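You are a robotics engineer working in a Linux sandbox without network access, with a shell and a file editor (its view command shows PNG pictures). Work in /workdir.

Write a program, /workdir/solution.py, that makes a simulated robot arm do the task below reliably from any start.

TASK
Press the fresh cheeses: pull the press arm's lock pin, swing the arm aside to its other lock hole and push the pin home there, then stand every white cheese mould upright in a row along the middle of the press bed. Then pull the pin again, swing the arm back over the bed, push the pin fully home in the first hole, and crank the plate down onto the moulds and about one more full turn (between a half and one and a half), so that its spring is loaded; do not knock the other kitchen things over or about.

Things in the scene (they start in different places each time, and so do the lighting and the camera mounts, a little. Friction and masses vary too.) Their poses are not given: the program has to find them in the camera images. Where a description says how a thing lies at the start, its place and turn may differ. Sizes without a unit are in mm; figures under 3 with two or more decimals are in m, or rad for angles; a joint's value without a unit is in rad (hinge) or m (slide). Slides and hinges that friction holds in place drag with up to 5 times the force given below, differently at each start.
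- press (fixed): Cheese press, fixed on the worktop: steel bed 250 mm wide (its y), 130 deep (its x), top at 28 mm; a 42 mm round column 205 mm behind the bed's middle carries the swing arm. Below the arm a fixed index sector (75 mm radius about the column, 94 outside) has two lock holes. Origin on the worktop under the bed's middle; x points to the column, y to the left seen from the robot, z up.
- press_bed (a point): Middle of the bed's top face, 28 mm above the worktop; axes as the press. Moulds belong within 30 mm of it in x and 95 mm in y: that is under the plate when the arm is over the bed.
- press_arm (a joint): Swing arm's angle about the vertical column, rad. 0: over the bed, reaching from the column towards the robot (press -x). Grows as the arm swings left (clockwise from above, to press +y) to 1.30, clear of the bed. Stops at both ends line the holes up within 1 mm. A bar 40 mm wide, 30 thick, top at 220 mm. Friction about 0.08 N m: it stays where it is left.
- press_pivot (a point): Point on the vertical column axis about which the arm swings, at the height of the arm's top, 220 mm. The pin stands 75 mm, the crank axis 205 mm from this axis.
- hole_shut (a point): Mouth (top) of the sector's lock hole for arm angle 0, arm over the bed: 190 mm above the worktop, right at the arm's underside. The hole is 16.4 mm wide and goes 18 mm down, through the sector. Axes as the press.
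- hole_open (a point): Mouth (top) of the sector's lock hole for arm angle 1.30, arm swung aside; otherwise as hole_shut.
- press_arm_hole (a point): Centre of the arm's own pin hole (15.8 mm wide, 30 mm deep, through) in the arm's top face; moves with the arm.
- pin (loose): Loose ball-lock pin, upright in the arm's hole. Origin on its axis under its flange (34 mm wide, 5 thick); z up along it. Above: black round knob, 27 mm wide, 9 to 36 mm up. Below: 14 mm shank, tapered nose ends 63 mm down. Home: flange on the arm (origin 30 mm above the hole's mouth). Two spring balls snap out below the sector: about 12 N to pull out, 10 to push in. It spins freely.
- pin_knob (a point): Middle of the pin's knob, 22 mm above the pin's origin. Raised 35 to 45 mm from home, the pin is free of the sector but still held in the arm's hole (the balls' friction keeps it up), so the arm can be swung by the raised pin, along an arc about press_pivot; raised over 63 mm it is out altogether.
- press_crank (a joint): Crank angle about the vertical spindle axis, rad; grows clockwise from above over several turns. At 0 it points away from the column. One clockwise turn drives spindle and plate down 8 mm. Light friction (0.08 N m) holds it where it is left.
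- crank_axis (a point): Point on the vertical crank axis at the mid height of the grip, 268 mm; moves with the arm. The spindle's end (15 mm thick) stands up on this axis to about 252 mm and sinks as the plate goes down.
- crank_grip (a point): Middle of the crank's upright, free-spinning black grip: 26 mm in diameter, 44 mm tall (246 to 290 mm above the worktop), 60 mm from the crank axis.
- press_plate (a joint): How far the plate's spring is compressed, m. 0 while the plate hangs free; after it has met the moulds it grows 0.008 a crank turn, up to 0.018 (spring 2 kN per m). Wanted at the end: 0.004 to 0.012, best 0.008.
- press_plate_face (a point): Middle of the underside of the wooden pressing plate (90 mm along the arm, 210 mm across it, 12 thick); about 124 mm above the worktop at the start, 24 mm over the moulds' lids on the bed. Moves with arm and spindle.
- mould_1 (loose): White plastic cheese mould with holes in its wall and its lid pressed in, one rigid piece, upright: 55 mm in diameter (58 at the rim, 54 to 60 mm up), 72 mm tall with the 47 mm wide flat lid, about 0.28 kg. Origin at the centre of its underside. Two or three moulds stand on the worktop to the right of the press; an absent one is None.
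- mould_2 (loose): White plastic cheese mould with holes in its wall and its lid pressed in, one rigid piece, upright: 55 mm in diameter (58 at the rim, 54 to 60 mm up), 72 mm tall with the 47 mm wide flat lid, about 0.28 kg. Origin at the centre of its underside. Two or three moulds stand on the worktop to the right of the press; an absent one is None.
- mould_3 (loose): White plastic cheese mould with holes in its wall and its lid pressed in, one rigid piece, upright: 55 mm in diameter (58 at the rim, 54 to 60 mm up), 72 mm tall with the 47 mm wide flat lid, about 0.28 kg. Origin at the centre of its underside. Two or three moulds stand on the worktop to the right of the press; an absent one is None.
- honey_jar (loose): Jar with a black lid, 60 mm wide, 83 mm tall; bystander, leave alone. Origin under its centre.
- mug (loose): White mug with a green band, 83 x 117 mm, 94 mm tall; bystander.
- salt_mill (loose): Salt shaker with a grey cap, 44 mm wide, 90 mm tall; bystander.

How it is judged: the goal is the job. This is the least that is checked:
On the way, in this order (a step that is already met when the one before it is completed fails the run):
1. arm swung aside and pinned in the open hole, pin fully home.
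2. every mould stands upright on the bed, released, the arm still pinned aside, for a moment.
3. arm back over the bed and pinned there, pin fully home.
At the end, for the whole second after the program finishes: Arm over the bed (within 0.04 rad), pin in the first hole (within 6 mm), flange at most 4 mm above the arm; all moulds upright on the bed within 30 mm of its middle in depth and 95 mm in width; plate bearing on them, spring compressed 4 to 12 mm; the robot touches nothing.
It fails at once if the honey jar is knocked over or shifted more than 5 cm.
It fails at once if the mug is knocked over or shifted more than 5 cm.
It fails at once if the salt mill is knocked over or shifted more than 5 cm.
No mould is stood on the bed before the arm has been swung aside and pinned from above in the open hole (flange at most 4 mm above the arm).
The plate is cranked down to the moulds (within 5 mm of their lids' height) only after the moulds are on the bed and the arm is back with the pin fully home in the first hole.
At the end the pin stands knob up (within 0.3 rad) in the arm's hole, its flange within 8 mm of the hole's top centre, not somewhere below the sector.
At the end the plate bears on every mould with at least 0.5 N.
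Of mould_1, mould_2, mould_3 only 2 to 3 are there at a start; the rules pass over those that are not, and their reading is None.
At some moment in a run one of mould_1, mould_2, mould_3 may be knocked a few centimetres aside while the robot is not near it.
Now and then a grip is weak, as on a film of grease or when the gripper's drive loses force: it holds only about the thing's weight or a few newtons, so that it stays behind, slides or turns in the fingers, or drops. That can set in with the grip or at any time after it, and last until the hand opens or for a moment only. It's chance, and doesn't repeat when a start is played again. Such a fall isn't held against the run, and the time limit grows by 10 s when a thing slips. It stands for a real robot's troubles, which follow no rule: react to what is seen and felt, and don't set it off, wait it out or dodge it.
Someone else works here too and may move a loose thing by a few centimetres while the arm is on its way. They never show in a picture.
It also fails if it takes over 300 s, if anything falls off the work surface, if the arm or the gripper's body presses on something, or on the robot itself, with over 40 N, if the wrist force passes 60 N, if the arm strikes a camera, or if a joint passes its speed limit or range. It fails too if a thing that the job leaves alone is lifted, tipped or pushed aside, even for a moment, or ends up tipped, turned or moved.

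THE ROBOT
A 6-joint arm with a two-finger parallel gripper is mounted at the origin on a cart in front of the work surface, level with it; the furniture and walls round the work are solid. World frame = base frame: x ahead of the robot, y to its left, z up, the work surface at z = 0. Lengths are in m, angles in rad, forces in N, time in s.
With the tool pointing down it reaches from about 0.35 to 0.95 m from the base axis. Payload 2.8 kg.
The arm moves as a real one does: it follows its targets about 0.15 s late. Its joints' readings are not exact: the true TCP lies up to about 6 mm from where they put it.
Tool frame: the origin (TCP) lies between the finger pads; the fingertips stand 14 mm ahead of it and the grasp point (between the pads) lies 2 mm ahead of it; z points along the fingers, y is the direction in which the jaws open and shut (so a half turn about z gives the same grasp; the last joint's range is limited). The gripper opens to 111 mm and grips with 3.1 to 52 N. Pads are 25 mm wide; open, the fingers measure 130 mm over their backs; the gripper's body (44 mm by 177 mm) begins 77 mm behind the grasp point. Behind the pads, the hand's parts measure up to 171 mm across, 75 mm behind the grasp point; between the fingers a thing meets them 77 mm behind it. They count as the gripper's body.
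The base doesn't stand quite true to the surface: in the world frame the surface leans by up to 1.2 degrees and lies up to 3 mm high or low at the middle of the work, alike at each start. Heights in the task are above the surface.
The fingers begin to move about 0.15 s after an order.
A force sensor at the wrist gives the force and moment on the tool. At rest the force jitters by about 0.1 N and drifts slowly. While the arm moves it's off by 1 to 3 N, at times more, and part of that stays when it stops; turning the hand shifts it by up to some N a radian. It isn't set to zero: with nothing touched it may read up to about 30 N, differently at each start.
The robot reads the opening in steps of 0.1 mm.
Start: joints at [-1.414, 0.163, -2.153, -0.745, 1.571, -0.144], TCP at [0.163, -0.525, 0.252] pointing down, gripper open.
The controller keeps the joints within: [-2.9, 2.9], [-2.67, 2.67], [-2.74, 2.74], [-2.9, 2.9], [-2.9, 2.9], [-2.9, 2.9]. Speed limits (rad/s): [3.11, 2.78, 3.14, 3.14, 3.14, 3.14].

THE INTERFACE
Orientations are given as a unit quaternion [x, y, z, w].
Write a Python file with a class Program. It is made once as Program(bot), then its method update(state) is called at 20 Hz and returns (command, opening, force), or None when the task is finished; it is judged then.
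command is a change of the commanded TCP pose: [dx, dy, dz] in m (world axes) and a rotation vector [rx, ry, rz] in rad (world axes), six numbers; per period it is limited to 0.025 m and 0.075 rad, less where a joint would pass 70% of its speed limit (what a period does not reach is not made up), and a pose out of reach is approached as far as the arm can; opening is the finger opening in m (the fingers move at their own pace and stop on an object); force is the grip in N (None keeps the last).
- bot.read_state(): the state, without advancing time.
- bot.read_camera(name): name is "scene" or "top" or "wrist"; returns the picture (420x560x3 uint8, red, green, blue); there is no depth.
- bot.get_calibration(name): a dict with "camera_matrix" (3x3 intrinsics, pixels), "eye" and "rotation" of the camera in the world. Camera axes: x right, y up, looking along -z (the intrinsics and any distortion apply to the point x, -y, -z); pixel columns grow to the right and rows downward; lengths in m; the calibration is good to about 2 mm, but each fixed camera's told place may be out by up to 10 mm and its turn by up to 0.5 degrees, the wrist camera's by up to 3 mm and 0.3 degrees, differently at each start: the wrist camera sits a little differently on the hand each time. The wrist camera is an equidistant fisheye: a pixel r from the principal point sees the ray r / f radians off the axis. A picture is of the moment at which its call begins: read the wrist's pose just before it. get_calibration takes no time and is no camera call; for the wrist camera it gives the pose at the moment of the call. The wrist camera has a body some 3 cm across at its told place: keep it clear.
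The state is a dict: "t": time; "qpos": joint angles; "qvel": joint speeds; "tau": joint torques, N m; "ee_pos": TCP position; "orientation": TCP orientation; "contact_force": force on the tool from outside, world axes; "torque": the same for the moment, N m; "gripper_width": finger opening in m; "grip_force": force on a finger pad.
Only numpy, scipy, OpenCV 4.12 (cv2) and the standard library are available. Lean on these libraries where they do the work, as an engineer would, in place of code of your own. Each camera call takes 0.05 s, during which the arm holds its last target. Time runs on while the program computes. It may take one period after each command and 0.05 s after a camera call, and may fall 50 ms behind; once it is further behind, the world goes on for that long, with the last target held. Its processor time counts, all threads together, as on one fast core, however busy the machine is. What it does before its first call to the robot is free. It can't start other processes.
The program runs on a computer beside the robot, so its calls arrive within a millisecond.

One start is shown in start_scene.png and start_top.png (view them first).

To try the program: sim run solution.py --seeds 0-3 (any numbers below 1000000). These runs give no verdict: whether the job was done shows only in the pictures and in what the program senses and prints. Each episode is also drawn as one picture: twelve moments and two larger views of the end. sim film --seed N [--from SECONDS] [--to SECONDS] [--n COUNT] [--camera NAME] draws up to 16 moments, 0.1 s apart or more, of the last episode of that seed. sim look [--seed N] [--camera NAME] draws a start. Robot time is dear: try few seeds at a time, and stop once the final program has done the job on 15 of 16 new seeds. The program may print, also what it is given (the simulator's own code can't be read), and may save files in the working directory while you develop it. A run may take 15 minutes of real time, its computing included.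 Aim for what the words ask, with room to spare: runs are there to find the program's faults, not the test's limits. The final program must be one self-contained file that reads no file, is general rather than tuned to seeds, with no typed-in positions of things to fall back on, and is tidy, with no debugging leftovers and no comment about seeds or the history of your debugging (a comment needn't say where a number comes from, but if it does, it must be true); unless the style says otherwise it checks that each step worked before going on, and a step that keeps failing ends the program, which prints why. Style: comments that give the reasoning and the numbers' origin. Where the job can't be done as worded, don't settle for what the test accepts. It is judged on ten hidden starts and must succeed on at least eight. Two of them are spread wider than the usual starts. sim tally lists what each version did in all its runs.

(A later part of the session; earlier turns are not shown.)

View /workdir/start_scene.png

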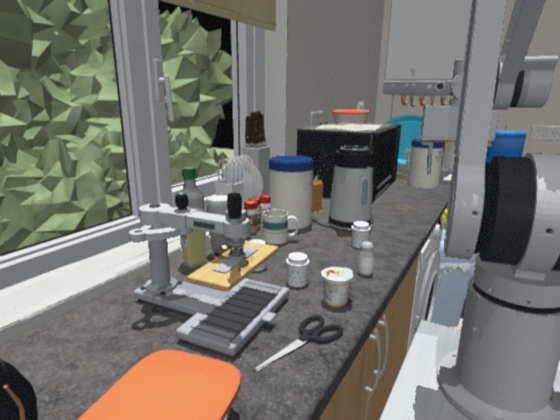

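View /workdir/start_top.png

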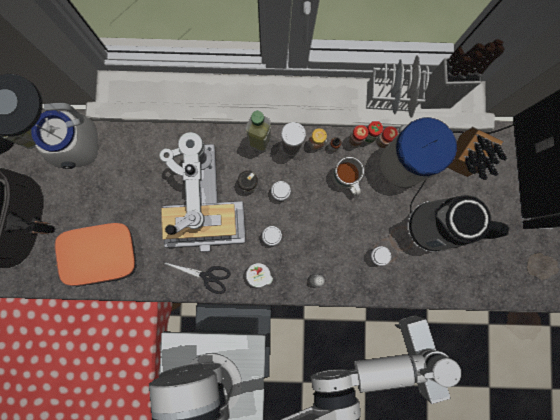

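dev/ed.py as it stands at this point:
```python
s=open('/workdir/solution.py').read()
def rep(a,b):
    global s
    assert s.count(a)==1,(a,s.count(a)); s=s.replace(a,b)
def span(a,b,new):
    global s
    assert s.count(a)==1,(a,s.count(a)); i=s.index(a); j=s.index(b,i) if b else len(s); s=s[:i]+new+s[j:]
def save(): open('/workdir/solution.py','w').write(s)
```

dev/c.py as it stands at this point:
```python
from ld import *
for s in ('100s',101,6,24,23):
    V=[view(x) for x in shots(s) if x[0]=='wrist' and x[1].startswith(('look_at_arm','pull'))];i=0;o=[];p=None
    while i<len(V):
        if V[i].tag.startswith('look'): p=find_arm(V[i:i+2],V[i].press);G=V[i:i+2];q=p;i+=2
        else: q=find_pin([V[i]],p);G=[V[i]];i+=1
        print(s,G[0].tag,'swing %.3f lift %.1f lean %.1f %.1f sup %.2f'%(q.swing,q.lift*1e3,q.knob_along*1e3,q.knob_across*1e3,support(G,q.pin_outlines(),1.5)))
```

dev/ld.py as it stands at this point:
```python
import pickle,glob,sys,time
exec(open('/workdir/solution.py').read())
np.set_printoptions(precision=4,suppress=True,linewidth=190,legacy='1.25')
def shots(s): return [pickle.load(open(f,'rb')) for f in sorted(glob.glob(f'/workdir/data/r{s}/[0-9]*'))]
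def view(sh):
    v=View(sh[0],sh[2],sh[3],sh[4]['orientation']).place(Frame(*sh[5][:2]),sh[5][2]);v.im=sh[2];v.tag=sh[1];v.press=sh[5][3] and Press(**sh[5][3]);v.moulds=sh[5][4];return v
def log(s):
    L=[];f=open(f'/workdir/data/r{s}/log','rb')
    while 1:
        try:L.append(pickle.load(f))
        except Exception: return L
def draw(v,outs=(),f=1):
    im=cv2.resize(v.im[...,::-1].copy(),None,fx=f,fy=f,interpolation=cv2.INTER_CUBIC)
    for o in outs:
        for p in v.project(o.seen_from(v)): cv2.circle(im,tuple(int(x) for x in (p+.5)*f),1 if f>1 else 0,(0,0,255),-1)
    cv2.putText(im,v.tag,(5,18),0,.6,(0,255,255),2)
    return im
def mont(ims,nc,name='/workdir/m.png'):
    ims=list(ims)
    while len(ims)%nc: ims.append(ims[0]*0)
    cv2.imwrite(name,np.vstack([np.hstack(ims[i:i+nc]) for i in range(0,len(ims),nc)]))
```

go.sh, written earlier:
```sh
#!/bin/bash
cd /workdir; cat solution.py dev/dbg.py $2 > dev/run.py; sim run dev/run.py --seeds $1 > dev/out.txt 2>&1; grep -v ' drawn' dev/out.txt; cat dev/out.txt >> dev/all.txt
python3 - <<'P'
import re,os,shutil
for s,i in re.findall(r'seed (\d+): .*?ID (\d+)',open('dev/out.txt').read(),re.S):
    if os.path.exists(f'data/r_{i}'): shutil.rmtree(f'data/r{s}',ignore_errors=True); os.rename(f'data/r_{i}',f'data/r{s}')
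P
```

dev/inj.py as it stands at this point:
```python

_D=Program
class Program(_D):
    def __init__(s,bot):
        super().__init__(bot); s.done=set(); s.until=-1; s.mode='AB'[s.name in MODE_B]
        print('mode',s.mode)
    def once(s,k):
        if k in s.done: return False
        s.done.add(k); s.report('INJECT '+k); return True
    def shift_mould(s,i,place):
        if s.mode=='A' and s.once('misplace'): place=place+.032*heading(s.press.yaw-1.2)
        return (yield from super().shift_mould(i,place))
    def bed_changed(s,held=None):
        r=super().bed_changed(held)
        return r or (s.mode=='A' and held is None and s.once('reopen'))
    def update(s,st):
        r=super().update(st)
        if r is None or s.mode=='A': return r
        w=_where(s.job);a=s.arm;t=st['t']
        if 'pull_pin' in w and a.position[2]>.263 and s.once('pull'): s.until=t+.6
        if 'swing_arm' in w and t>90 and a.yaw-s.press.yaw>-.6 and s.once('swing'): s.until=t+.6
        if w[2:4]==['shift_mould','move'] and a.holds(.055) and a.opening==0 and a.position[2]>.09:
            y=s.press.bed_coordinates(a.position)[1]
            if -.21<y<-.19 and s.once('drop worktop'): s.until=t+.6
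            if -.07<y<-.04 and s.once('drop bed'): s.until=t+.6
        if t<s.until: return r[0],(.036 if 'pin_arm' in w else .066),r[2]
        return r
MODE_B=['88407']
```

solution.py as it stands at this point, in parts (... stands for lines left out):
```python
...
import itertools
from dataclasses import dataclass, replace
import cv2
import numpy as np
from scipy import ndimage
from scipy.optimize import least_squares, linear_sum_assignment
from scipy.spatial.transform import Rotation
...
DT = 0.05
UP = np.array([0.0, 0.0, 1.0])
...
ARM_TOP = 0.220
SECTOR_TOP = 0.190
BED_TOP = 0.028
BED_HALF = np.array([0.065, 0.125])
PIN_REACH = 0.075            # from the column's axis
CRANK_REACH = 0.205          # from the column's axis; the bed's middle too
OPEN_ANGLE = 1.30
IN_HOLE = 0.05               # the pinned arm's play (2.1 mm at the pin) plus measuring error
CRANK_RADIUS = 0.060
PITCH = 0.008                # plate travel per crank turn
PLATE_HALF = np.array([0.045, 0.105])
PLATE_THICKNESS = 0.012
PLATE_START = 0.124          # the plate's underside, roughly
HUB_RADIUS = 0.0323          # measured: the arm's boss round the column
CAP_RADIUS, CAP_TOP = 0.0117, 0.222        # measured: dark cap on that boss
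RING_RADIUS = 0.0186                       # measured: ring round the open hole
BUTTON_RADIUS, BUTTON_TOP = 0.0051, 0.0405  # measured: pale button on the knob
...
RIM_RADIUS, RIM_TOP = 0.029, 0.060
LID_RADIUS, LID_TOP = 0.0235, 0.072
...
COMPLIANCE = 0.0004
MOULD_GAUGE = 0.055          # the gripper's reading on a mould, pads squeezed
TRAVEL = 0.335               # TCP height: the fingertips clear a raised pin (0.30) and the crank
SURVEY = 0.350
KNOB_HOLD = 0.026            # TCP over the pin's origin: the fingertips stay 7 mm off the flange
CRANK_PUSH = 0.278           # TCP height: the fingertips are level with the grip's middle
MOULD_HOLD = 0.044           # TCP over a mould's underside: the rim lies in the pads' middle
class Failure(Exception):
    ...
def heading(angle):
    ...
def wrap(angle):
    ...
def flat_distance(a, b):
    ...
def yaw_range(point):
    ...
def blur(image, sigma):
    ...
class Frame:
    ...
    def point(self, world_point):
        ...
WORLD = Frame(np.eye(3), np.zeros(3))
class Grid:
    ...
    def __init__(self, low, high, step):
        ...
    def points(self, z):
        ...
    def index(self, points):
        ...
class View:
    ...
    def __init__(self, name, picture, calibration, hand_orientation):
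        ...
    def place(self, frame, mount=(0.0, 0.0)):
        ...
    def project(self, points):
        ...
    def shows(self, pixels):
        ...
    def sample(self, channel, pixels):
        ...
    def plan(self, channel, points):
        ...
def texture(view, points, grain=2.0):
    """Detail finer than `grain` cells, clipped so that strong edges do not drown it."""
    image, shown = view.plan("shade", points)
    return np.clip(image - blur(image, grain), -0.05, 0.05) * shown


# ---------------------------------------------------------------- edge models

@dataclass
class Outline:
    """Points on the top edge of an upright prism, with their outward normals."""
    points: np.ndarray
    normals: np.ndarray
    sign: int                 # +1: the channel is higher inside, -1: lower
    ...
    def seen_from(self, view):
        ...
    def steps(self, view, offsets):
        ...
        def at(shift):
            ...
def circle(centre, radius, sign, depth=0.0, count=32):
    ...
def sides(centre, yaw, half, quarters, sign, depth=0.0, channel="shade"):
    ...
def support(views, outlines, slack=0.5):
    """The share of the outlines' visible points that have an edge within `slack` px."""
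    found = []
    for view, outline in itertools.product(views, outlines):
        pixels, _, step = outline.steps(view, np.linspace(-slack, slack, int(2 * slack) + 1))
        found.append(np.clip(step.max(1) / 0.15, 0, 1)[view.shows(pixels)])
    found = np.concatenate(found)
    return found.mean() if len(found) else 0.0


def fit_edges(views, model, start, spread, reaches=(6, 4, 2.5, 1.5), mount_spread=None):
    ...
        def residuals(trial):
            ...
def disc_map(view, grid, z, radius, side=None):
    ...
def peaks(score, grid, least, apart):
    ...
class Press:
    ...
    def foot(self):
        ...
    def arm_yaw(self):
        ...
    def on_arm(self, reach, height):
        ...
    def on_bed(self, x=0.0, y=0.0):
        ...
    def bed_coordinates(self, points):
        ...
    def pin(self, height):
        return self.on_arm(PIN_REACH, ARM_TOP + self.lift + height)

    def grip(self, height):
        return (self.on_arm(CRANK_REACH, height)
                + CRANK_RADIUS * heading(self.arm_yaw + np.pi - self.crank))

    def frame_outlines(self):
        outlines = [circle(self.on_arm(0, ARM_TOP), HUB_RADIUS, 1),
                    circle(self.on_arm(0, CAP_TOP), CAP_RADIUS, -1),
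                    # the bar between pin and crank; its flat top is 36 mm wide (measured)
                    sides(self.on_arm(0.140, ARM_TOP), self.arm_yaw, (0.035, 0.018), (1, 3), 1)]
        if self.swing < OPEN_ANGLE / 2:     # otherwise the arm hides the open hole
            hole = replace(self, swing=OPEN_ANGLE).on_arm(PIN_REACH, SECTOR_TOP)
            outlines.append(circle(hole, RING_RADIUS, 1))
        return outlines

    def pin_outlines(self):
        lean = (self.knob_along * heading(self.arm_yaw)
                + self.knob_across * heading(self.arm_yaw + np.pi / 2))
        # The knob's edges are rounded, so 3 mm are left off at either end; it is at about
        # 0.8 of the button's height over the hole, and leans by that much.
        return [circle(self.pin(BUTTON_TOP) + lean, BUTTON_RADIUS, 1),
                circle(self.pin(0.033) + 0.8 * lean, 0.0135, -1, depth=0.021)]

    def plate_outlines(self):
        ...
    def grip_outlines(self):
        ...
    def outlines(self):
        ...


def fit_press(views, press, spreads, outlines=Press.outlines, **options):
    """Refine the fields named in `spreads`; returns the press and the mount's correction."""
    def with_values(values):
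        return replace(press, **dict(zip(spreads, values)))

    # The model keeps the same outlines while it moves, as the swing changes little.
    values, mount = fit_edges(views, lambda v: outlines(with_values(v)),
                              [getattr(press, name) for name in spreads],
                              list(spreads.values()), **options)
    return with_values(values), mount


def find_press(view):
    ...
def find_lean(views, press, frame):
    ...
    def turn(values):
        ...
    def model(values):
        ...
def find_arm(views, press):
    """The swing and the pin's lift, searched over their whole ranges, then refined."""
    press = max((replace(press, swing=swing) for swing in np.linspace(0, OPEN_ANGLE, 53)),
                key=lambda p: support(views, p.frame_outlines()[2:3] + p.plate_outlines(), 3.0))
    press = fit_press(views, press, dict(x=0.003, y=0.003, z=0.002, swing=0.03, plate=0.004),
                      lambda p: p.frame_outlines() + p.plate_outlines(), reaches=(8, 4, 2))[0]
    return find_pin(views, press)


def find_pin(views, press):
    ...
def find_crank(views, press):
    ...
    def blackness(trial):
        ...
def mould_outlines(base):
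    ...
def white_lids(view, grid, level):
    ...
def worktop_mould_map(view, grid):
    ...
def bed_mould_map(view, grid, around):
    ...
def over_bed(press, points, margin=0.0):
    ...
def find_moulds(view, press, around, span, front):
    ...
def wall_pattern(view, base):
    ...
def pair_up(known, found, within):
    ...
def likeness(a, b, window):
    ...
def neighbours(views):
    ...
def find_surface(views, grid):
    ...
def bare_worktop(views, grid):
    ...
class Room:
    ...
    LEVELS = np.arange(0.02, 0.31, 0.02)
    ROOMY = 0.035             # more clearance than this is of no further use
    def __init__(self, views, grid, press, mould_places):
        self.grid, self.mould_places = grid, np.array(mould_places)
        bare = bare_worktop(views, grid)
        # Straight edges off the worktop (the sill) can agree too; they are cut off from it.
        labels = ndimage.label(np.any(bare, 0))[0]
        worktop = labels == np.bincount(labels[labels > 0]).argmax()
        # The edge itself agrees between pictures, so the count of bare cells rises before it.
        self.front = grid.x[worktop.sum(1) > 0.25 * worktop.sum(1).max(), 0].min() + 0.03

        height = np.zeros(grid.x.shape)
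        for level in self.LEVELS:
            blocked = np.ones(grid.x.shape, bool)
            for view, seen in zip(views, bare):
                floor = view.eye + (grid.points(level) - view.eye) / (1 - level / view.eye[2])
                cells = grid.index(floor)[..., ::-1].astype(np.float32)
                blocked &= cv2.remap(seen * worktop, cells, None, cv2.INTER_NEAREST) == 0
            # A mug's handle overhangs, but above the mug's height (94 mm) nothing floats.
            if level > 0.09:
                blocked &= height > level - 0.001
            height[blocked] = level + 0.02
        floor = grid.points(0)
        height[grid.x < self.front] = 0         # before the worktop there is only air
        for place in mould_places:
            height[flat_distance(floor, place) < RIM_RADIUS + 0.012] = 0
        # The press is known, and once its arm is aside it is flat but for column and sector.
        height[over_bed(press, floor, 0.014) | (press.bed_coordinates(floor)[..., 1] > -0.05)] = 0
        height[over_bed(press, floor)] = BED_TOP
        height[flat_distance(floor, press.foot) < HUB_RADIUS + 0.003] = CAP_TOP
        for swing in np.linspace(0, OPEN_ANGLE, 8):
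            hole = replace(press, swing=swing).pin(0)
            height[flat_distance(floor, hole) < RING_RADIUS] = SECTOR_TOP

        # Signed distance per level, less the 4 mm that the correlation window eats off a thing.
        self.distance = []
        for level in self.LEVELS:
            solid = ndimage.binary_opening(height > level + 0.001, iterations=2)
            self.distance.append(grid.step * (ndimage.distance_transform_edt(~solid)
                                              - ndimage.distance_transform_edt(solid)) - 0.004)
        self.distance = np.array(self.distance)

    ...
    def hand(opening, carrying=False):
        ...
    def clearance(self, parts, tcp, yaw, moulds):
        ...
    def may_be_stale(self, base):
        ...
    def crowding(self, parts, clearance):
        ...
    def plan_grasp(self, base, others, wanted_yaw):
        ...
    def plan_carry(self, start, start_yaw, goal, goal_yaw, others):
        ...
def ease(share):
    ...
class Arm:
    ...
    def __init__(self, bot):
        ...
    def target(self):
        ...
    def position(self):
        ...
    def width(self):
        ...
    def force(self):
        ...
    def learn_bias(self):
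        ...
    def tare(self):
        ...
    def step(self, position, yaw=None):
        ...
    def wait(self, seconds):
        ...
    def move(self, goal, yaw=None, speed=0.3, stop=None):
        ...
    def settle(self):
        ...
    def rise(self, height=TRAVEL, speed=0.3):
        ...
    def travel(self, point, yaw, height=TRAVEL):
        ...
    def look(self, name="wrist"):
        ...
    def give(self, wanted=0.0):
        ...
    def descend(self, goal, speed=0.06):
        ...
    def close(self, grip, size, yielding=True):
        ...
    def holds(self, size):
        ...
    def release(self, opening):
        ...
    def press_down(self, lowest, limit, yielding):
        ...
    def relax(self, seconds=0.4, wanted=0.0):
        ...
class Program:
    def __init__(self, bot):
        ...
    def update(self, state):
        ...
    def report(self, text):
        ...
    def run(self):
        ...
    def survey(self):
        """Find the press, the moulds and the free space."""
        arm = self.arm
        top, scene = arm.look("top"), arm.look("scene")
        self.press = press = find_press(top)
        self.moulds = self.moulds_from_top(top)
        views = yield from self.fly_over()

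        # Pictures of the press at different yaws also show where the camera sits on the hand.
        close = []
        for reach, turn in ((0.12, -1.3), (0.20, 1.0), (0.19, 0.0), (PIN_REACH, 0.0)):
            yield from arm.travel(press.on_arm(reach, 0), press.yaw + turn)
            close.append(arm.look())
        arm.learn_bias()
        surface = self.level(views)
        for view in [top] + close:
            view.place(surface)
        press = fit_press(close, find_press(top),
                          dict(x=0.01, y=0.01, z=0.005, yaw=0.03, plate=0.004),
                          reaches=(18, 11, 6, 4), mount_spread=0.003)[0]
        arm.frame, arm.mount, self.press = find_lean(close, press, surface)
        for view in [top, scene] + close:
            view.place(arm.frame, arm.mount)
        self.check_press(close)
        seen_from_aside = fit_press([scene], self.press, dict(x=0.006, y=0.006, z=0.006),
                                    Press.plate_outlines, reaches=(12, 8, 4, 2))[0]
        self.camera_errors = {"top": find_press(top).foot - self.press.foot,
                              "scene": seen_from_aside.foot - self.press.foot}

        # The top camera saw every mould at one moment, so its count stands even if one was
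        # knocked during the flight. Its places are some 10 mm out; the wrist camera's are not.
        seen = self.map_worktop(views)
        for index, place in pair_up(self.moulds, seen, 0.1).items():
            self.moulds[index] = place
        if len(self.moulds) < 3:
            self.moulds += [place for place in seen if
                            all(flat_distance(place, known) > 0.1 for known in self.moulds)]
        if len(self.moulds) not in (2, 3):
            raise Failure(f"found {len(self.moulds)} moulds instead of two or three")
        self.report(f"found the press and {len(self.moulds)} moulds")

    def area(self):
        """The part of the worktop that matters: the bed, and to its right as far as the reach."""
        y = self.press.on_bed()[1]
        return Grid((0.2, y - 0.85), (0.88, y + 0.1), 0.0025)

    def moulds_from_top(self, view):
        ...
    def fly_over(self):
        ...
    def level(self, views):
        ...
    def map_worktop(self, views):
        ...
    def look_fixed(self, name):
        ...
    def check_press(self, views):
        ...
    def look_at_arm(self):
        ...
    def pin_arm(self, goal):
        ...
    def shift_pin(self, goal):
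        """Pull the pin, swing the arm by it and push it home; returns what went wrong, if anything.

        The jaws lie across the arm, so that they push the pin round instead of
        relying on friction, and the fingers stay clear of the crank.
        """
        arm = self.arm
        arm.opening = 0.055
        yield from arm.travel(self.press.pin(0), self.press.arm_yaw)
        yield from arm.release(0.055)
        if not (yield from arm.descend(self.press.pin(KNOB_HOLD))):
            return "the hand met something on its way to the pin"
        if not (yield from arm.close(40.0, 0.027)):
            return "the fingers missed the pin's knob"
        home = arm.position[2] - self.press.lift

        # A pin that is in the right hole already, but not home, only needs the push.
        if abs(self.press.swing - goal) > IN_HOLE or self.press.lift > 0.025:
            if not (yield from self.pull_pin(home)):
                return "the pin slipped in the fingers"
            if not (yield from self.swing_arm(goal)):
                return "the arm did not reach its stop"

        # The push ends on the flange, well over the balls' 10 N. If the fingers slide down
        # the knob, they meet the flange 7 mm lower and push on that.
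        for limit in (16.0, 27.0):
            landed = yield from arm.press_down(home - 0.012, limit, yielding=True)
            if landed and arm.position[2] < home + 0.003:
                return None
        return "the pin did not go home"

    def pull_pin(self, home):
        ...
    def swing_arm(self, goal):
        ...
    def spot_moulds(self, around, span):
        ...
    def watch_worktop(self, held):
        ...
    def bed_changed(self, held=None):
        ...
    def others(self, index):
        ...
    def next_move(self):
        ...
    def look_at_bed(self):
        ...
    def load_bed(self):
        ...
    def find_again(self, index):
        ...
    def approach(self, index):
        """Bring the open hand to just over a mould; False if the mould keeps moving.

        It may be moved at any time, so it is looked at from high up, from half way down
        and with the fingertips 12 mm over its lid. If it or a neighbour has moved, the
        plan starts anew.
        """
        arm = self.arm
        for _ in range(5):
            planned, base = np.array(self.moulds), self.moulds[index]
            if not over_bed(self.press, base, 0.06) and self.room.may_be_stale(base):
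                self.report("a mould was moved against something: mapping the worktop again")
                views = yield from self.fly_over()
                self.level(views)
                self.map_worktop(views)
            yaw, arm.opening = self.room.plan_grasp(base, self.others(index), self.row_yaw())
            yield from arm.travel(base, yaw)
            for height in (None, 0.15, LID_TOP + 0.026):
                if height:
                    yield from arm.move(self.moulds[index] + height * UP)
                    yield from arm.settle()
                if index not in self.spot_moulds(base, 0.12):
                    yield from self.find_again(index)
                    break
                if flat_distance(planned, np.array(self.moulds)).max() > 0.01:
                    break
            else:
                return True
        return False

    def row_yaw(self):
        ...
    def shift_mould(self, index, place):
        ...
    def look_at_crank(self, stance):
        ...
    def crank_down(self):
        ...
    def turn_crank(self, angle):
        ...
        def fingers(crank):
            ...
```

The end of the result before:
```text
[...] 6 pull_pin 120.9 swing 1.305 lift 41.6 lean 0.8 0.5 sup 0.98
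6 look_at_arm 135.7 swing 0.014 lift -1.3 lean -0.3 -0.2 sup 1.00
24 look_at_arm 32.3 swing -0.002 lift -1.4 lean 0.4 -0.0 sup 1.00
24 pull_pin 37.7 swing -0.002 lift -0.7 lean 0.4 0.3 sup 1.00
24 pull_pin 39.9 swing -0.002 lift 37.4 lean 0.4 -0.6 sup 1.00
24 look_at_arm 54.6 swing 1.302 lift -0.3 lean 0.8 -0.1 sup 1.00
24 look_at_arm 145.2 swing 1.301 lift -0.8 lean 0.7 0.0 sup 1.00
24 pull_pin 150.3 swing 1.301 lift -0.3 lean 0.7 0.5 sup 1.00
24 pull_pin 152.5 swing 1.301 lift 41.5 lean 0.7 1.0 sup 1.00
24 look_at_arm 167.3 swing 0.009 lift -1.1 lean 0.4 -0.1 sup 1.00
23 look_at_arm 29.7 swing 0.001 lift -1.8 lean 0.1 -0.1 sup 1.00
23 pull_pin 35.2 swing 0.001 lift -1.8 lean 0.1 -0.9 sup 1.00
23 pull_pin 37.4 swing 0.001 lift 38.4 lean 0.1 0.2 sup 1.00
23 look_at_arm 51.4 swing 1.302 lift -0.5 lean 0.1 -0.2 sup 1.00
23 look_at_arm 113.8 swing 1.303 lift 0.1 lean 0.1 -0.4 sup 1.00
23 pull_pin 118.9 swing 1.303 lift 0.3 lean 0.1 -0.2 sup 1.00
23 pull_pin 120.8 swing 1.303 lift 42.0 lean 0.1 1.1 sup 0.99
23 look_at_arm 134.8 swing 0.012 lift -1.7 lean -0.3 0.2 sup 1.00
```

```bash
cd /workdir; cat > dev/e5.py <<'E'
from ed import *
span('    def frame_outlines','    def pin_outlines','''    def bar_outlines(self):
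        # The stretch between pin and crank; its flat top is 36 mm wide (measured).
        return [sides(self.on_arm(0.140, ARM_TOP), self.arm_yaw, (0.035, 0.018), (1, 3), 1)]

    def frame_outlines(self):
        open_hole = replace(self, swing=OPEN_ANGLE).on_arm(PIN_REACH, SECTOR_TOP)
        uncovered = self.swing < OPEN_ANGLE / 2
        return [circle(self.on_arm(0, ARM_TOP), HUB_RADIUS, 1),
                circle(self.on_arm(0, CAP_TOP), CAP_RADIUS, -1),
                circle(open_hole, RING_RADIUS, int(uncovered))] + self.bar_outlines()

''')
rep("p.frame_outlines()[2:3]","p.bar_outlines()")
rep("# +1: the channel is higher inside, -1: lower","# +1: the channel is higher inside, -1: lower, 0: hidden")
rep("itertools.product(views, outlines):\n        pixels, _, step","itertools.product(views, [one for one in outlines if one.sign]):\n        pixels, _, step")
rep("    # The model keeps the same outlines while it moves, as the swing changes little.\n","")
save()
E
python3 dev/e5.py; python3 dev/c.py | grep 100s | tail -4; sed -i "s/s.mode='AB'\[s.name in MODE_B\]/s.mode='B'/; s/w\[2:4\]==\['shift_mould','move'\]/w[3:5]==['shift_mould','move']/; s/if 'pull_pin' in w and/if 0 and/" dev/inj.py; time dev/go.sh 100,102 dev/inj.py
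```

```text
100s look_at_arm 102.3 swing 1.306 lift -0.6 lean 0.6 -0.8 sup 1.00
100s pull_pin 107.3 swing 1.306 lift 0.2 lean 0.6 0.1 sup 0.98
100s pull_pin 109.5 swing 1.306 lift 42.3 lean 0.6 1.4 sup 0.93
100s look_at_arm 116.4 swing 0.607 lift 37.4 lean 0.5 -7.0 sup 1.00
seed 100: ran (193.37 s, 3.42 s of it while the program computed)
  peaks (forces smoothed over 0.04 s; joint_speed as a share of its limit): {'wrist_N': 25.46, 'joint_speed': 0.42}; upsets: ['mould_2 knocked at 8.7 s']
  printed:
    ID 88407
    mode B
      25.9 s  found the press and 2 moulds
      52.4 s  arm pinned at 1.306 rad, pin 0.0 mm from home
      62.5 s  INJECT drop worktop
      65.0 s  a mould slipped out of the fingers
      73.4 s  INJECT drop bed
      75.9 s  a mould slipped out of the fingers
      95.3 s  a mould keeps moving
     115.0 s  a mould keeps moving
     134.5 s  a mould keeps moving
     153.8 s  a mould keeps moving
     172.6 s  a mould keeps moving
     191.9 s  a mould keeps moving
     191.9 s  stopped: the moulds could not be brought onto the bed
seed 102: ran (215.55 s, 4.05 s of it while the program computed)
  peaks (forces smoothed over 0.04 s; joint_speed as a share of its limit): {'wrist_N': 24.91, 'joint_speed': 0.4}; upsets: ['mould_2 knocked at 11.6 s', 'mould_1 was moved 26 mm at 56.6 s']
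  printed:
    ID 27216
    mode B
      26.4 s  found the press and 3 moulds
      53.3 s  arm pinned at 1.303 rad, pin 0.0 mm from home
      65.8 s  INJECT drop worktop
      68.4 s  a mould slipped out of the fingers
      76.6 s  INJECT drop bed
      98.8 s  a mould keeps moving
     118.4 s  a mould keeps moving
     136.7 s  a mould keeps moving
     156.6 s  a mould keeps moving
     174.9 s  a mould keeps moving
     194.3 s  a mould keeps moving
     214.1 s  a mould keeps moving
     214.1 s  stopped: the moulds could not be brought onto the bed
2 run

real	13m15.880s
user	0m0.155s
sys	0m0.076s
```

```bash
cd /workdir; cp -r data/r100 data/r100d; cp -r data/r102 data/r102d; cat > dev/c.py <<'E'
from ld import *
ims=[]
for s in ('100d','102d'):
    V=[view(x) for x in shots(s) if x[1].startswith('spot') and 75<x[4]['t']<90]
    for v in V[:7]:
        m=[m for m in v.moulds if over_bed(v.press,m,.02)][0];g=Grid(m-.1,m+.1,.002);sc=bed_mould_map(v,g,m)
        print(s,v.tag,v.eye,m,[(round(float(a),2),b[:2]) for a,b in peaks(sc,g,.2,.03)[:2]],find_moulds(v,v.press,m,.12,.25))
        ims.append(draw(v,mould_outlines(m)))
    ims=ims[:6] if s=='100d' else ims[:12]
mont(ims,3)
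E
python3 dev/c.py
```

View /workdir/m.png

```text
100d spot_moulds 75.9 [ 0.5042 -0.0201  0.4824] [0.5093 0.0529 0.    ] [(0.62, array([0.5093, 0.0469]))] [array([0.5082, 0.0475, 0.0301])]
100d spot_moulds 77.2 [0.3929 0.045  0.4853] [0.5082 0.0475 0.0301] [(0.73, array([0.5102, 0.0455]))] [array([0.5088, 0.0459, 0.0299])]
100d spot_moulds 78.6 [ 0.5489 -0.0144  0.4842] [0.5088 0.0458 0.0298] [(0.64, array([0.5088, 0.0478]))] [array([0.5078, 0.0467, 0.03  ])]
100d spot_moulds 80.0 [ 0.5498 -0.0153  0.3306] [0.5078 0.0467 0.03  ] [(0.36, array([0.5078, 0.0487])), (0.27, array([0.5538, 0.1087]))] []
100d spot_moulds 81.5 [ 0.549  -0.0153  0.4824] [0.5078 0.0467 0.03  ] [(0.63, array([0.5078, 0.0467]))] [array([0.5079, 0.0469, 0.0299])]
100d spot_moulds 82.0 [ 0.5466 -0.0168  0.4847] [0.5079 0.0469 0.0299] [(0.66, array([0.5079, 0.0469]))] [array([0.5082, 0.0472, 0.0298])]
100d spot_moulds 83.5 [ 0.5473 -0.0155  0.3323] [0.5082 0.0472 0.0298] [(0.38, array([0.5082, 0.0492])), (0.23, array([0.5562, 0.1092]))] []
102d spot_moulds 81.6 [0.3723 0.0355 0.4852] [0.4919 0.1113 0.0289] [(0.67, array([0.4899, 0.0913]))] [array([0.4901, 0.0902, 0.0289])]
102d spot_moulds 83.0 [0.5144 0.0243 0.4842] [0.4901 0.0902 0.0288] [(0.72, array([0.4901, 0.0902])), (0.34, array([0.5741, 0.0202]))] [array([0.4897, 0.0902, 0.0292])]
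102d spot_moulds 84.4 [0.5158 0.0234 0.3298] [0.4897 0.0902 0.0292] [(0.42, array([0.4897, 0.0922])), (0.28, array([0.5697, 0.0242]))] []
102d spot_moulds 85.8 [0.5152 0.023  0.4824] [0.4897 0.0902 0.0292] [(0.77, array([0.4897, 0.0902])), (0.32, array([0.5737, 0.0202]))] [array([0.4896, 0.0903, 0.029 ])]
102d spot_moulds 86.1 [0.515  0.023  0.4844] [0.4896 0.0903 0.029 ] [(0.78, array([0.4896, 0.0903])), (0.32, array([0.5736, 0.0203]))] [array([0.4897, 0.0903, 0.029 ])]
102d spot_moulds 87.6 [0.5154 0.0233 0.3315] [0.4897 0.0903 0.029 ] [(0.41, array([0.4897, 0.0923])), (0.3, array([0.5697, 0.0243]))] []
102d spot_moulds 89.0 [0.5152 0.023  0.4822] [0.4897 0.0903 0.029 ] [(0.77, array([0.4897, 0.0903])), (0.33, array([0.5737, 0.0203]))] [array([0.4896, 0.0902, 0.029 ])]
```

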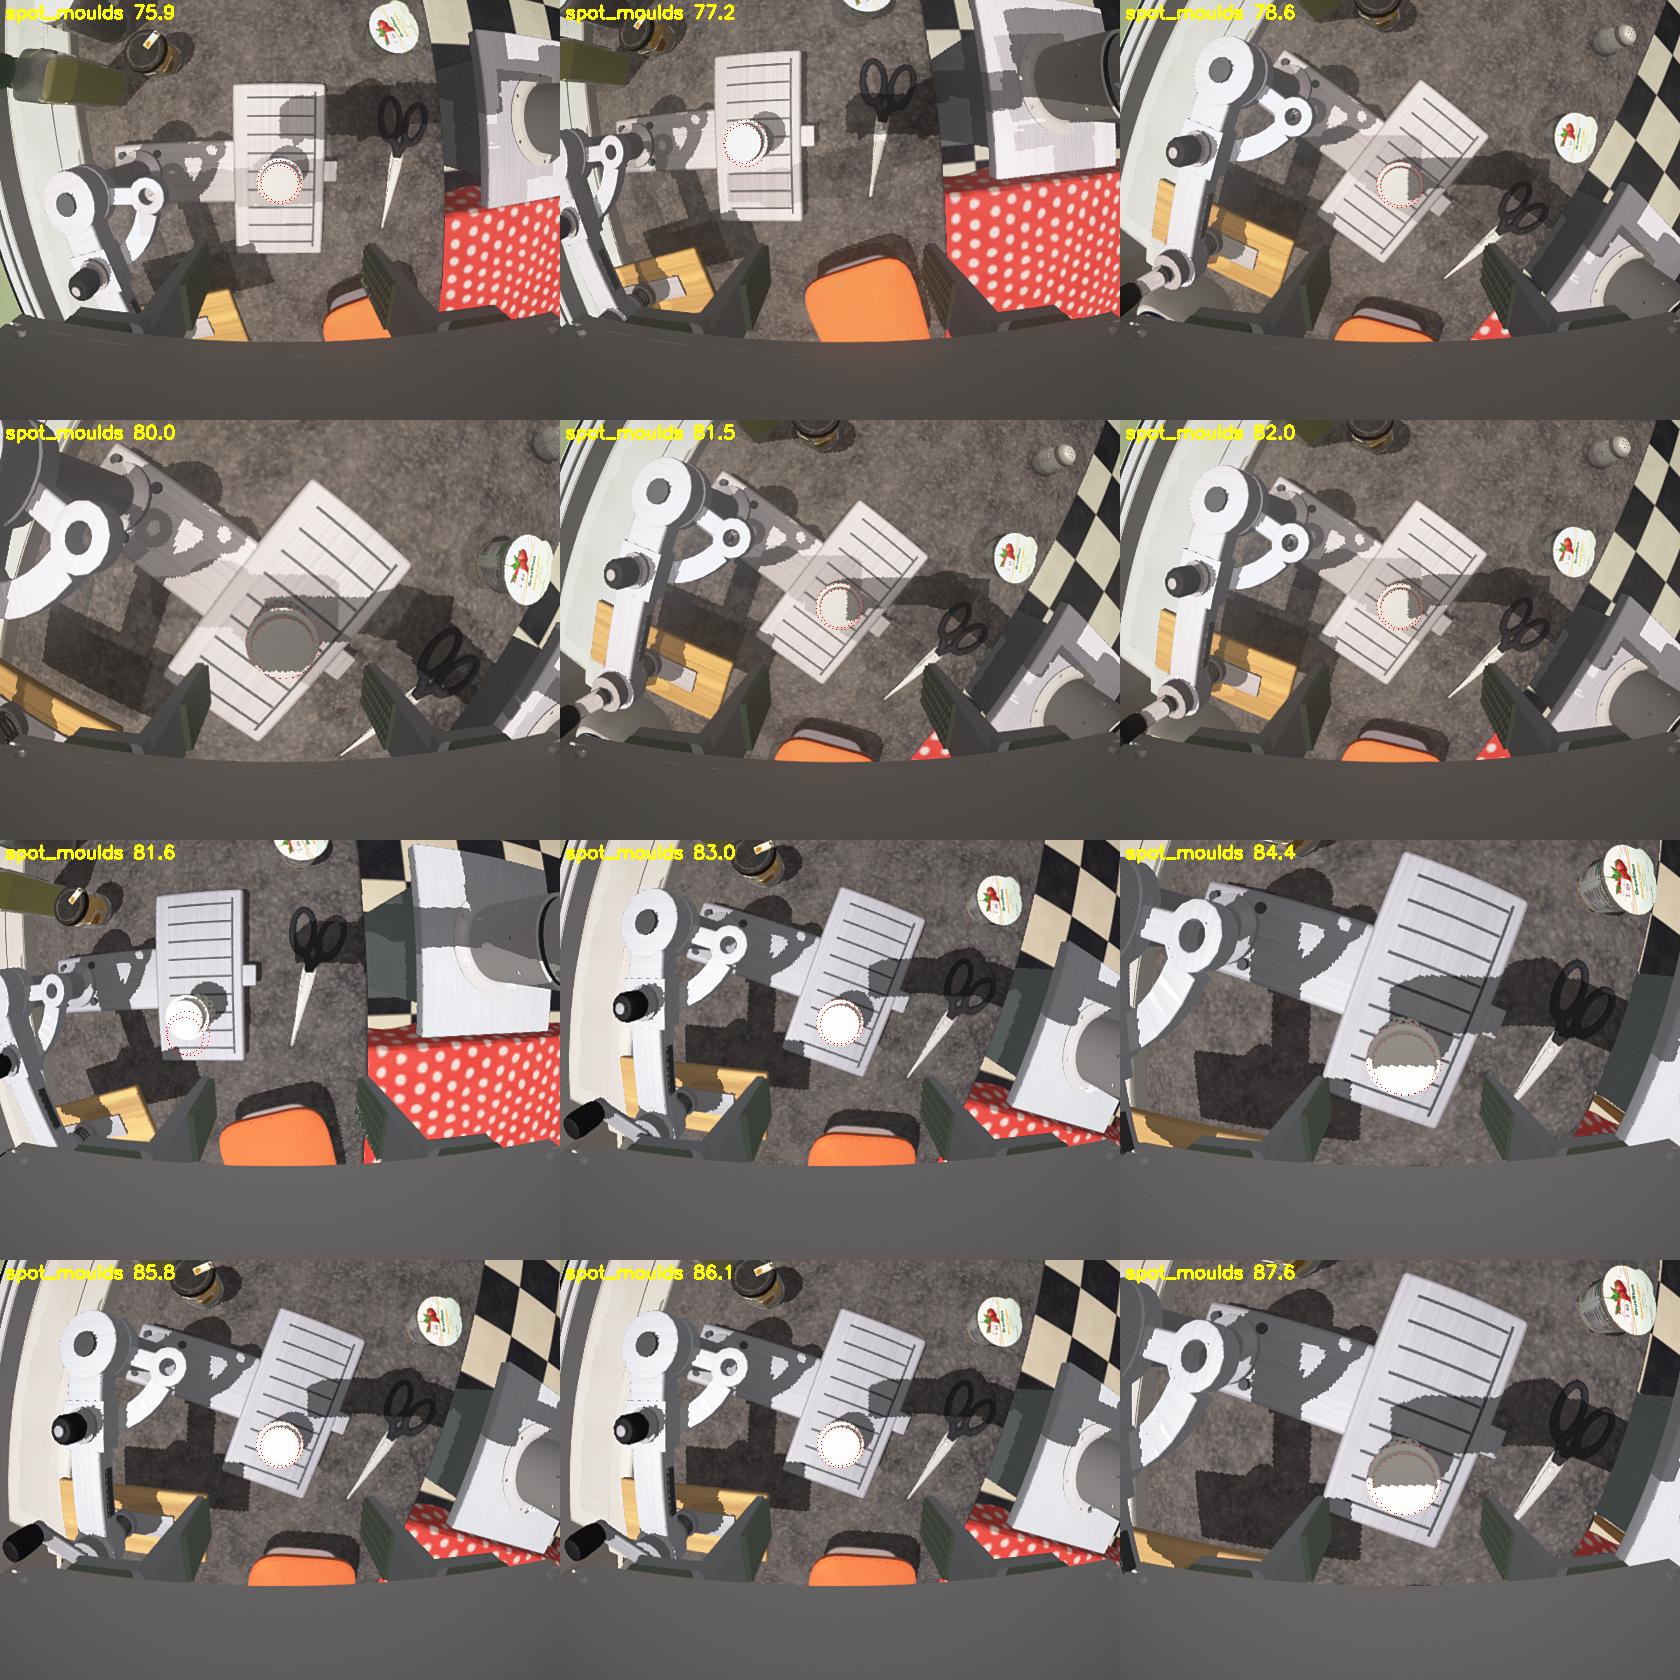

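```bash
cd /workdir; cat > dev/e6.py <<'E'
from ed import *
rep('''        arm = self.arm
        for _ in range(5):
            planned''','''        arm = self.arm
        in_shadow = False
        for _ in range(5):
            planned''')
rep('''                if index not in self.spot_moulds(base, 0.12):
                    yield from self.find_again(index)
                    break
''','''                if index not in self.spot_moulds(base, 0.12) and not in_shadow:
                    # If it turns out to be where it was, the hand's own shadow hid it, and
                    # only seeing it somewhere else counts from then on.
                    yield from self.find_again(index)
                    in_shadow = flat_distance(self.moulds[index], base) < 0.01
                    break
''')
rep('''            height[flat_distance(floor, hole) < RING_RADIUS] = SECTOR_TOP
''','''            height[flat_distance(floor, hole) < RING_RADIUS] = SECTOR_TOP
        aside = replace(press, swing=OPEN_ANGLE)
        from_spindle = np.abs((floor - aside.on_arm(CRANK_REACH, 0))
                              @ heading(aside.arm_yaw + np.array([0, np.pi / 2])).T)
        height[(from_spindle < PLATE_HALF).all(-1)] = ARM_TOP     # plate and arm, as one block
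''')
rep("# The press is known, and once its arm is aside it is flat but for column and sector.","# The press is known, so it is drawn as it will stand with its arm aside.")
rep("(0.88, y + 0.1), 0.0025)","(0.88, y + 0.17), 0.0025)")
save()
E
python3 dev/e6.py; sed -i 's/(.88,y+.1)/(.88,y+.17)/' dev/audit.py; sed -i "s/if -.21<y<-.19 and s.once('drop worktop')/if 0/" dev/inj.py; time dev/go.sh 100,102 dev/inj.py
```

```bash
cd /workdir; awk 'length>100{print FNR": "length}' solution.py; sed -n '/^class Arm/,$p' solution.py | head -330
```

```text
seed 100: ran (184.59 s, 6.44 s of it while the program computed)
  peaks (forces smoothed over 0.04 s; joint_speed as a share of its limit): {'wrist_N': 24.04, 'joint_speed': 0.4}; upsets: ['mould_2 knocked at 8.7 s']
  printed:
    ID 88407
    mode B
      26.0 s  found the press and 2 moulds
      54.0 s  arm pinned at 1.305 rad, pin 0.0 mm from home
      64.9 s  INJECT drop bed
      67.5 s  a mould slipped out of the fingers
     105.2 s  the moulds stand in a row
     115.9 s  the pin slipped in the fingers
     128.5 s  INJECT swing
     130.2 s  the arm did not reach its stop
     149.9 s  arm pinned at 0.009 rad, pin 0.0 mm from home
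     153.7 s  plate at 122.1 mm, spring compressed 0.0 mm
     182.8 s  plate at 98.8 mm, spring compressed 6.7 mm
     182.8 s  done
seed 102: ran (195.24 s, 6.44 s of it while the program computed)
  peaks (forces smoothed over 0.04 s; joint_speed as a share of its limit): {'wrist_N': 26.92, 'joint_speed': 0.4}; upsets: ['mould_2 knocked at 11.6 s', 'mould_1 was moved 26 mm at 59.3 s']
  printed:
    ID 27216
    mode B
      26.0 s  found the press and 3 moulds
      56.0 s  arm pinned at 1.303 rad, pin 0.0 mm from home
      69.4 s  INJECT drop bed
      72.0 s  a mould slipped out of the fingers
     126.8 s  the moulds stand in a row
     139.7 s  INJECT swing
     141.4 s  the arm did not reach its stop
     161.0 s  arm pinned at 0.008 rad, pin 0.0 mm from home
     164.8 s  plate at 121.6 mm, spring compressed 0.0 mm
     193.7 s  plate at 100.1 mm, spring compressed 7.8 mm
     193.7 s  done
2 run

real	10m58.462s
user	0m0.152s
sys	0m0.087s
```

```text
1024: 101
1376: 101
class Arm:
    """Motion and sensing in the worktop's frame, with the hand pointing straight down."""

    def __init__(self, bot):
        self.bot = bot
        self.state = bot.read_state()
        self.frame, self.mount = WORLD, np.zeros(2)
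        self.sent = np.array(self.state["ee_pos"])        # the commanded pose, in the world
        self.sent_rotation = Rotation.from_quat(self.state["orientation"])
        tool_x = self.sent_rotation.apply([1, 0, 0])
        self.yaw = np.arctan2(tool_x[1], tool_x[0])
        self.opening, self.grip = self.state["gripper_width"], 20.0
        self.rest_forces = []
        self.zero, self.turning_bias = np.zeros(3), 0j

    @property
    def target(self):
        return self.frame.point(self.sent)

    @property
    def position(self):
        return self.frame.point(self.state["ee_pos"])

    @property
    def width(self):
        return self.state["gripper_width"]

    @property
    def force(self):
        """The outside force since the last tare."""
        tool_x = Rotation.from_quat(self.state["orientation"]).apply([1, 0, 0])
        bias = self.turning_bias * complex(*tool_x[:2])
        return (self.state["contact_force"] - np.array([bias.real, bias.imag, 0])) \
            @ self.frame.axes - self.zero

    def learn_bias(self):
        """Part of the sensor's offset turns with the hand; fit it to the readings at rest."""
        yaws, forces = (np.array(column) for column in zip(*self.rest_forces))
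        design = np.c_[np.ones(len(yaws)), np.exp(1j * yaws)]
        self.turning_bias = np.linalg.lstsq(design, forces[:, :2] @ [1, 1j], rcond=None)[0][1]

    def tare(self):
        readings = []
        for _ in range(3):
            yield from self.wait(DT)
            readings.append(self.force)
        self.zero = self.zero + np.mean(readings, 0)

    def step(self, position, yaw=None):
        """Command one period's move."""
        self.yaw = self.yaw if yaw is None else yaw
        rotation = (Rotation.from_matrix(self.frame.axes)
                    * Rotation.from_euler("xz", [np.pi, self.yaw]))
        shift = self.frame.origin + self.frame.axes @ position - self.sent
        turn = (rotation * self.sent_rotation.inv()).as_rotvec()
        # Stay under the interface's limits, so that `sent` remains the true target.
        shift *= 0.024 / max(np.linalg.norm(shift), 0.024)
        turn *= 0.072 / max(np.linalg.norm(turn), 0.072)
        self.sent = self.sent + shift
        self.sent_rotation = Rotation.from_rotvec(turn) * self.sent_rotation
        yield np.r_[shift, turn]

    def wait(self, seconds):
        for _ in range(round(seconds / DT)):
            yield from self.step(self.target)

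    def move(self, goal, yaw=None, speed=0.3, stop=None):
        """A straight move with eased ends; False if `stop()` cut it short."""
        start, start_yaw = self.target, self.yaw
        yaw = start_yaw if yaw is None else yaw
        distance, turn = np.linalg.norm(goal - start), abs(yaw - start_yaw)
        # Easing peaks at 1.5 times the mean speed; the root keeps acceleration under 1 m/s^2.
        seconds = max(1.5 * distance / speed, 1.5 * turn / 1.3, np.sqrt(6 * distance),
                      np.sqrt(turn))
        periods = int(np.ceil(seconds / DT))
        for share in ease(np.arange(1, periods + 1) / max(periods, 1)):
            if stop and stop():
                return False
            yield from self.step(start + share * (goal - start),
                                 start_yaw + share * (yaw - start_yaw))
        return True

    def settle(self):
        """Wait until the arm, which follows 0.15 s late, has come to rest."""
        yield from self.wait(0.2)
        for _ in range(12):
            if np.abs(self.state["qvel"]).max() < 0.015:
                return
            yield from self.wait(DT)

    def rise(self, height=TRAVEL, speed=0.3):
        if self.target[2] < height:
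            yield from self.move(np.r_[self.target[:2], height], speed=speed)

    def travel(self, point, yaw, height=TRAVEL):
        """Up, over to `point`, and to rest there."""
        yield from self.rise(height)
        goal = np.r_[point[:2], height]
        yaw = np.clip(yaw, *yaw_range(goal))
        for _ in range(3):
            yield from self.move(goal, yaw, speed=0.4)
            yield from self.settle()
            if np.linalg.norm(self.position - goal) < 0.005:
                self.rest_forces.append((yaw, np.array(self.state["contact_force"])))
                return
            # The controller dropped part of the move: start afresh from where the arm is.
            self.sent = np.array(self.state["ee_pos"])
            self.sent_rotation = Rotation.from_quat(self.state["orientation"])
        raise Failure(f"the arm cannot reach {np.round(goal, 3)}")

    def look(self, name="wrist"):
        hand = self.bot.read_state()["orientation"]
        calibration = self.bot.get_calibration(name)
        view = View(name, self.bot.read_camera(name), calibration, hand)
        return view.place(self.frame, self.mount)

    def give(self, wanted=0.0):
        """One period's yielding to the outside force, to bring it to `wanted`."""
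        return np.clip(COMPLIANCE * (self.force - wanted), -0.02, 0.02) * DT

    def descend(self, goal, speed=0.06):
        """Lower the hand to `goal`; False, and back up, if it meets something."""
        yield from self.tare()
        start = self.target
        arrived = yield from self.move(goal, speed=speed, stop=lambda: self.force[2] > 5)
        if not arrived:
            yield from self.step(self.position + 0.005 * UP)
            yield from self.move(start)
        yield from self.settle()
        return arrived

    def close(self, grip, size, yielding=True):
        """Close on a thing `size` wide, centring the hand on it; True if it is held."""
        yield from self.tare()
        self.opening, self.grip = 0.0, grip
        widths = []
        while len(widths) < 8 or (np.ptp(widths[-5:]) > 0.0003 and len(widths) < 60):
            yield from self.step(self.target + self.give() * [1, 1, 0] * yielding)
            widths.append(self.width)
        return self.holds(size)

    def holds(self, size):
        return abs(self.width - size) < 0.005

    def release(self, opening):
        self.opening = opening
        for _ in range(40):
            yield from self.wait(DT)
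            if abs(self.width - opening) < 0.003:
                return

    def press_down(self, lowest, limit, yielding):
        """Go down until the force reaches `limit` (True) or the TCP is at `lowest` (False).

        The speed is low all the way, as contact may come early: what the hand
        travels during its delay is added to the force, at 8 N/mm.
        """
        for _ in range(200):
            push = self.force[2]
            if push > limit:
                # The target runs 2 mm ahead of the hand; take that back.
                yield from self.step(np.r_[self.target[:2], self.position[2]])
                return True
            if self.position[2] < lowest:
                return False
            yield from self.step(self.target + self.give() * [1, 1, 0] * yielding
                                 - UP * 0.012 * DT * np.clip(1.2 - push / limit, 0.2, 1))
        return False

    def relax(self, seconds=0.4, wanted=0.0):
        """Let stored force out, so that nothing jumps when the fingers open."""
        for _ in range(round(seconds / DT)):
            yield from self.step(self.target + self.give(wanted))


# ---------------------------------------------------------------- the job

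class Program:
    def __init__(self, bot):
        self.arm = Arm(bot)
        self.press = self.room = None
        self.moulds = []
        self.camera_errors = {}      # where each fixed camera puts the press, less where it is
        self.bed_picture = None      # the scene camera's, from when the bed was last checked
        self.job = self.run()

    def update(self, state):
        self.arm.state = state
        command = next(self.job, None)
        return None if command is None else (command, self.arm.opening, self.arm.grip)

    def report(self, text):
        print(f"{self.arm.state['t']:6.1f} s  {text}")

    def run(self):
        try:
            yield from self.survey()
            for _ in range(2):
                yield from self.pin_arm(OPEN_ANGLE)
                yield from self.load_bed()
                yield from self.pin_arm(0.0)
                if not self.bed_changed():
                    break
                self.report("a mould under the plate seems to have moved")
            else:
                raise Failure("the moulds do not stay in their row")
            yield from self.crank_down()
            self.report("done")
        except Failure as failure:
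            self.report(f"stopped: {failure}")

    # ---- looking round

    def survey(self):
        """Find the press, the moulds and the free space."""
        arm = self.arm
        top, scene = arm.look("top"), arm.look("scene")
        self.press = press = find_press(top)
        self.moulds = self.moulds_from_top(top)
        views = yield from self.fly_over()

        # Pictures of the press at different yaws also show where the camera sits on the hand.
        close = []
        for reach, turn in ((0.12, -1.3), (0.20, 1.0), (0.19, 0.0), (PIN_REACH, 0.0)):
            yield from arm.travel(press.on_arm(reach, 0), press.yaw + turn)
            close.append(arm.look())
        arm.learn_bias()
        surface = self.level(views)
        for view in [top] + close:
            view.place(surface)
        press = fit_press(close, find_press(top),
                          dict(x=0.01, y=0.01, z=0.005, yaw=0.03, plate=0.004),
                          reaches=(18, 11, 6, 4), mount_spread=0.003)[0]
        arm.frame, arm.mount, self.press = find_lean(close, press, surface)
        for view in [top, scene] + close:
            view.place(arm.frame, arm.mount)
        self.check_press(close)
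        seen_from_aside = fit_press([scene], self.press, dict(x=0.006, y=0.006, z=0.006),
                                    Press.plate_outlines, reaches=(12, 8, 4, 2))[0]
        self.camera_errors = {"top": find_press(top).foot - self.press.foot,
                              "scene": seen_from_aside.foot - self.press.foot}

        # The top camera saw every mould at one moment, so its count stands even if one was
        # knocked during the flight. Its places are some 10 mm out; the wrist camera's are not.
        seen = self.map_worktop(views)
        for index, place in pair_up(self.moulds, seen, 0.1).items():
            self.moulds[index] = place
        if len(self.moulds) < 3:
            self.moulds += [place for place in seen if
                            all(flat_distance(place, known) > 0.1 for known in self.moulds)]
        if len(self.moulds) not in (2, 3):
            raise Failure(f"found {len(self.moulds)} moulds instead of two or three")
        self.report(f"found the press and {len(self.moulds)} moulds")

    def area(self):
        """The part of the worktop that matters: the bed, and to its right as far as the reach."""
        y = self.press.on_bed()[1]
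        return Grid((0.2, y - 0.85), (0.88, y + 0.17), 0.0025)

    def moulds_from_top(self, view):
        area = self.area()
        right = self.press.bed_coordinates(area.points(0))[..., 1] < -0.05
        return [place for _, place in peaks(worktop_mould_map(view, area) * right, area, 0.83, 0.03)]

    def fly_over(self):
        """Zigzag over the moulds with the fingers shut, so that they hide little."""
        bed = self.press.on_bed()
        right = max(min([place[1] for place in self.moulds] + [bed[1] - 0.4]) - 0.04, -0.68)
        yield from self.arm.rise(SURVEY)
        self.arm.opening = 0.0
        views = []
        for row, y in enumerate(np.linspace(right, bed[1], int((bed[1] - right) / 0.14) + 2)):
            far = min(bed[0] + 0.16, np.sqrt(0.8 ** 2 - y ** 2))
            near = max(bed[0] - 0.21, np.sqrt(max(0.37 ** 2 - y ** 2, 0)))
            for x in np.linspace(near, far, 3 if row < 2 else 2)[::-1 if row % 2 else 1]:
                yield from self.arm.travel((x, y), -np.pi / 2, SURVEY)
                views.append(self.arm.look().place(WORLD))
        return views

    def level(self, views):
        """Put a flight's pictures into the frame of the surface that they show."""
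        surface = find_surface(views, Grid(self.area().low, (0.8, self.press.on_bed()[1]), 0.003))
        for view in views:
            view.place(surface)
        return surface

    def map_worktop(self, views):
        """Make the map of free space; returns the moulds that convince in three pictures."""
        area = self.area()
        scores = np.sort([worktop_mould_map(view, area) for view in views], 0)[-3:].mean(0)
        seen = [place for _, place in peaks(scores, area, 0.8, 0.03)
                if not over_bed(self.press, place, 0.02)]
        matched = pair_up(self.moulds, seen, 0.025)
        unseen = [place for index, place in enumerate(self.moulds) if index not in matched]
        self.room = Room(views, area, self.press, seen + unseen)
        return seen

    def look_fixed(self, name):
        """A fixed camera's picture, its pose corrected by how it saw the press."""
        view = self.arm.look(name)
        view.eye = view.eye - self.camera_errors[name]
        return view

    def check_press(self, views):
        if min(support(views, outlines, 1.5) for outlines in
               (self.press.frame_outlines(), self.press.pin_outlines())) < 0.5:
            raise Failure("the press or its pin does not look as expected")

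    # ---- the pin and the swing arm

    def look_at_arm(self):
        """Measure the swing and the pin's lift from two places, ending over the pin."""
        views = []
        for reach in (0.17, PIN_REACH):
            yield from self.arm.travel(self.press.on_arm(reach, 0), self.press.arm_yaw)
            views.append(self.arm.look())
        self.press = find_arm(views, self.press)
        self.check_press(views)
        self.press = replace(self.press, lift=max(self.press.lift, 0.0))   # nothing is below home

    def pin_arm(self, goal):
        """Bring the arm to the stop at `goal` and pin it there."""
        for attempt in range(7):
            yield from self.look_at_arm()
            swing, lift = self.press.swing, self.press.lift
            if abs(swing - goal) < IN_HOLE and lift < 0.0025:
                self.report(f"arm pinned at {swing:.3f} rad, pin {lift * 1000:.1f} mm from home")
                return
            if attempt < 6:
                trouble = yield from self.shift_pin(goal)
```

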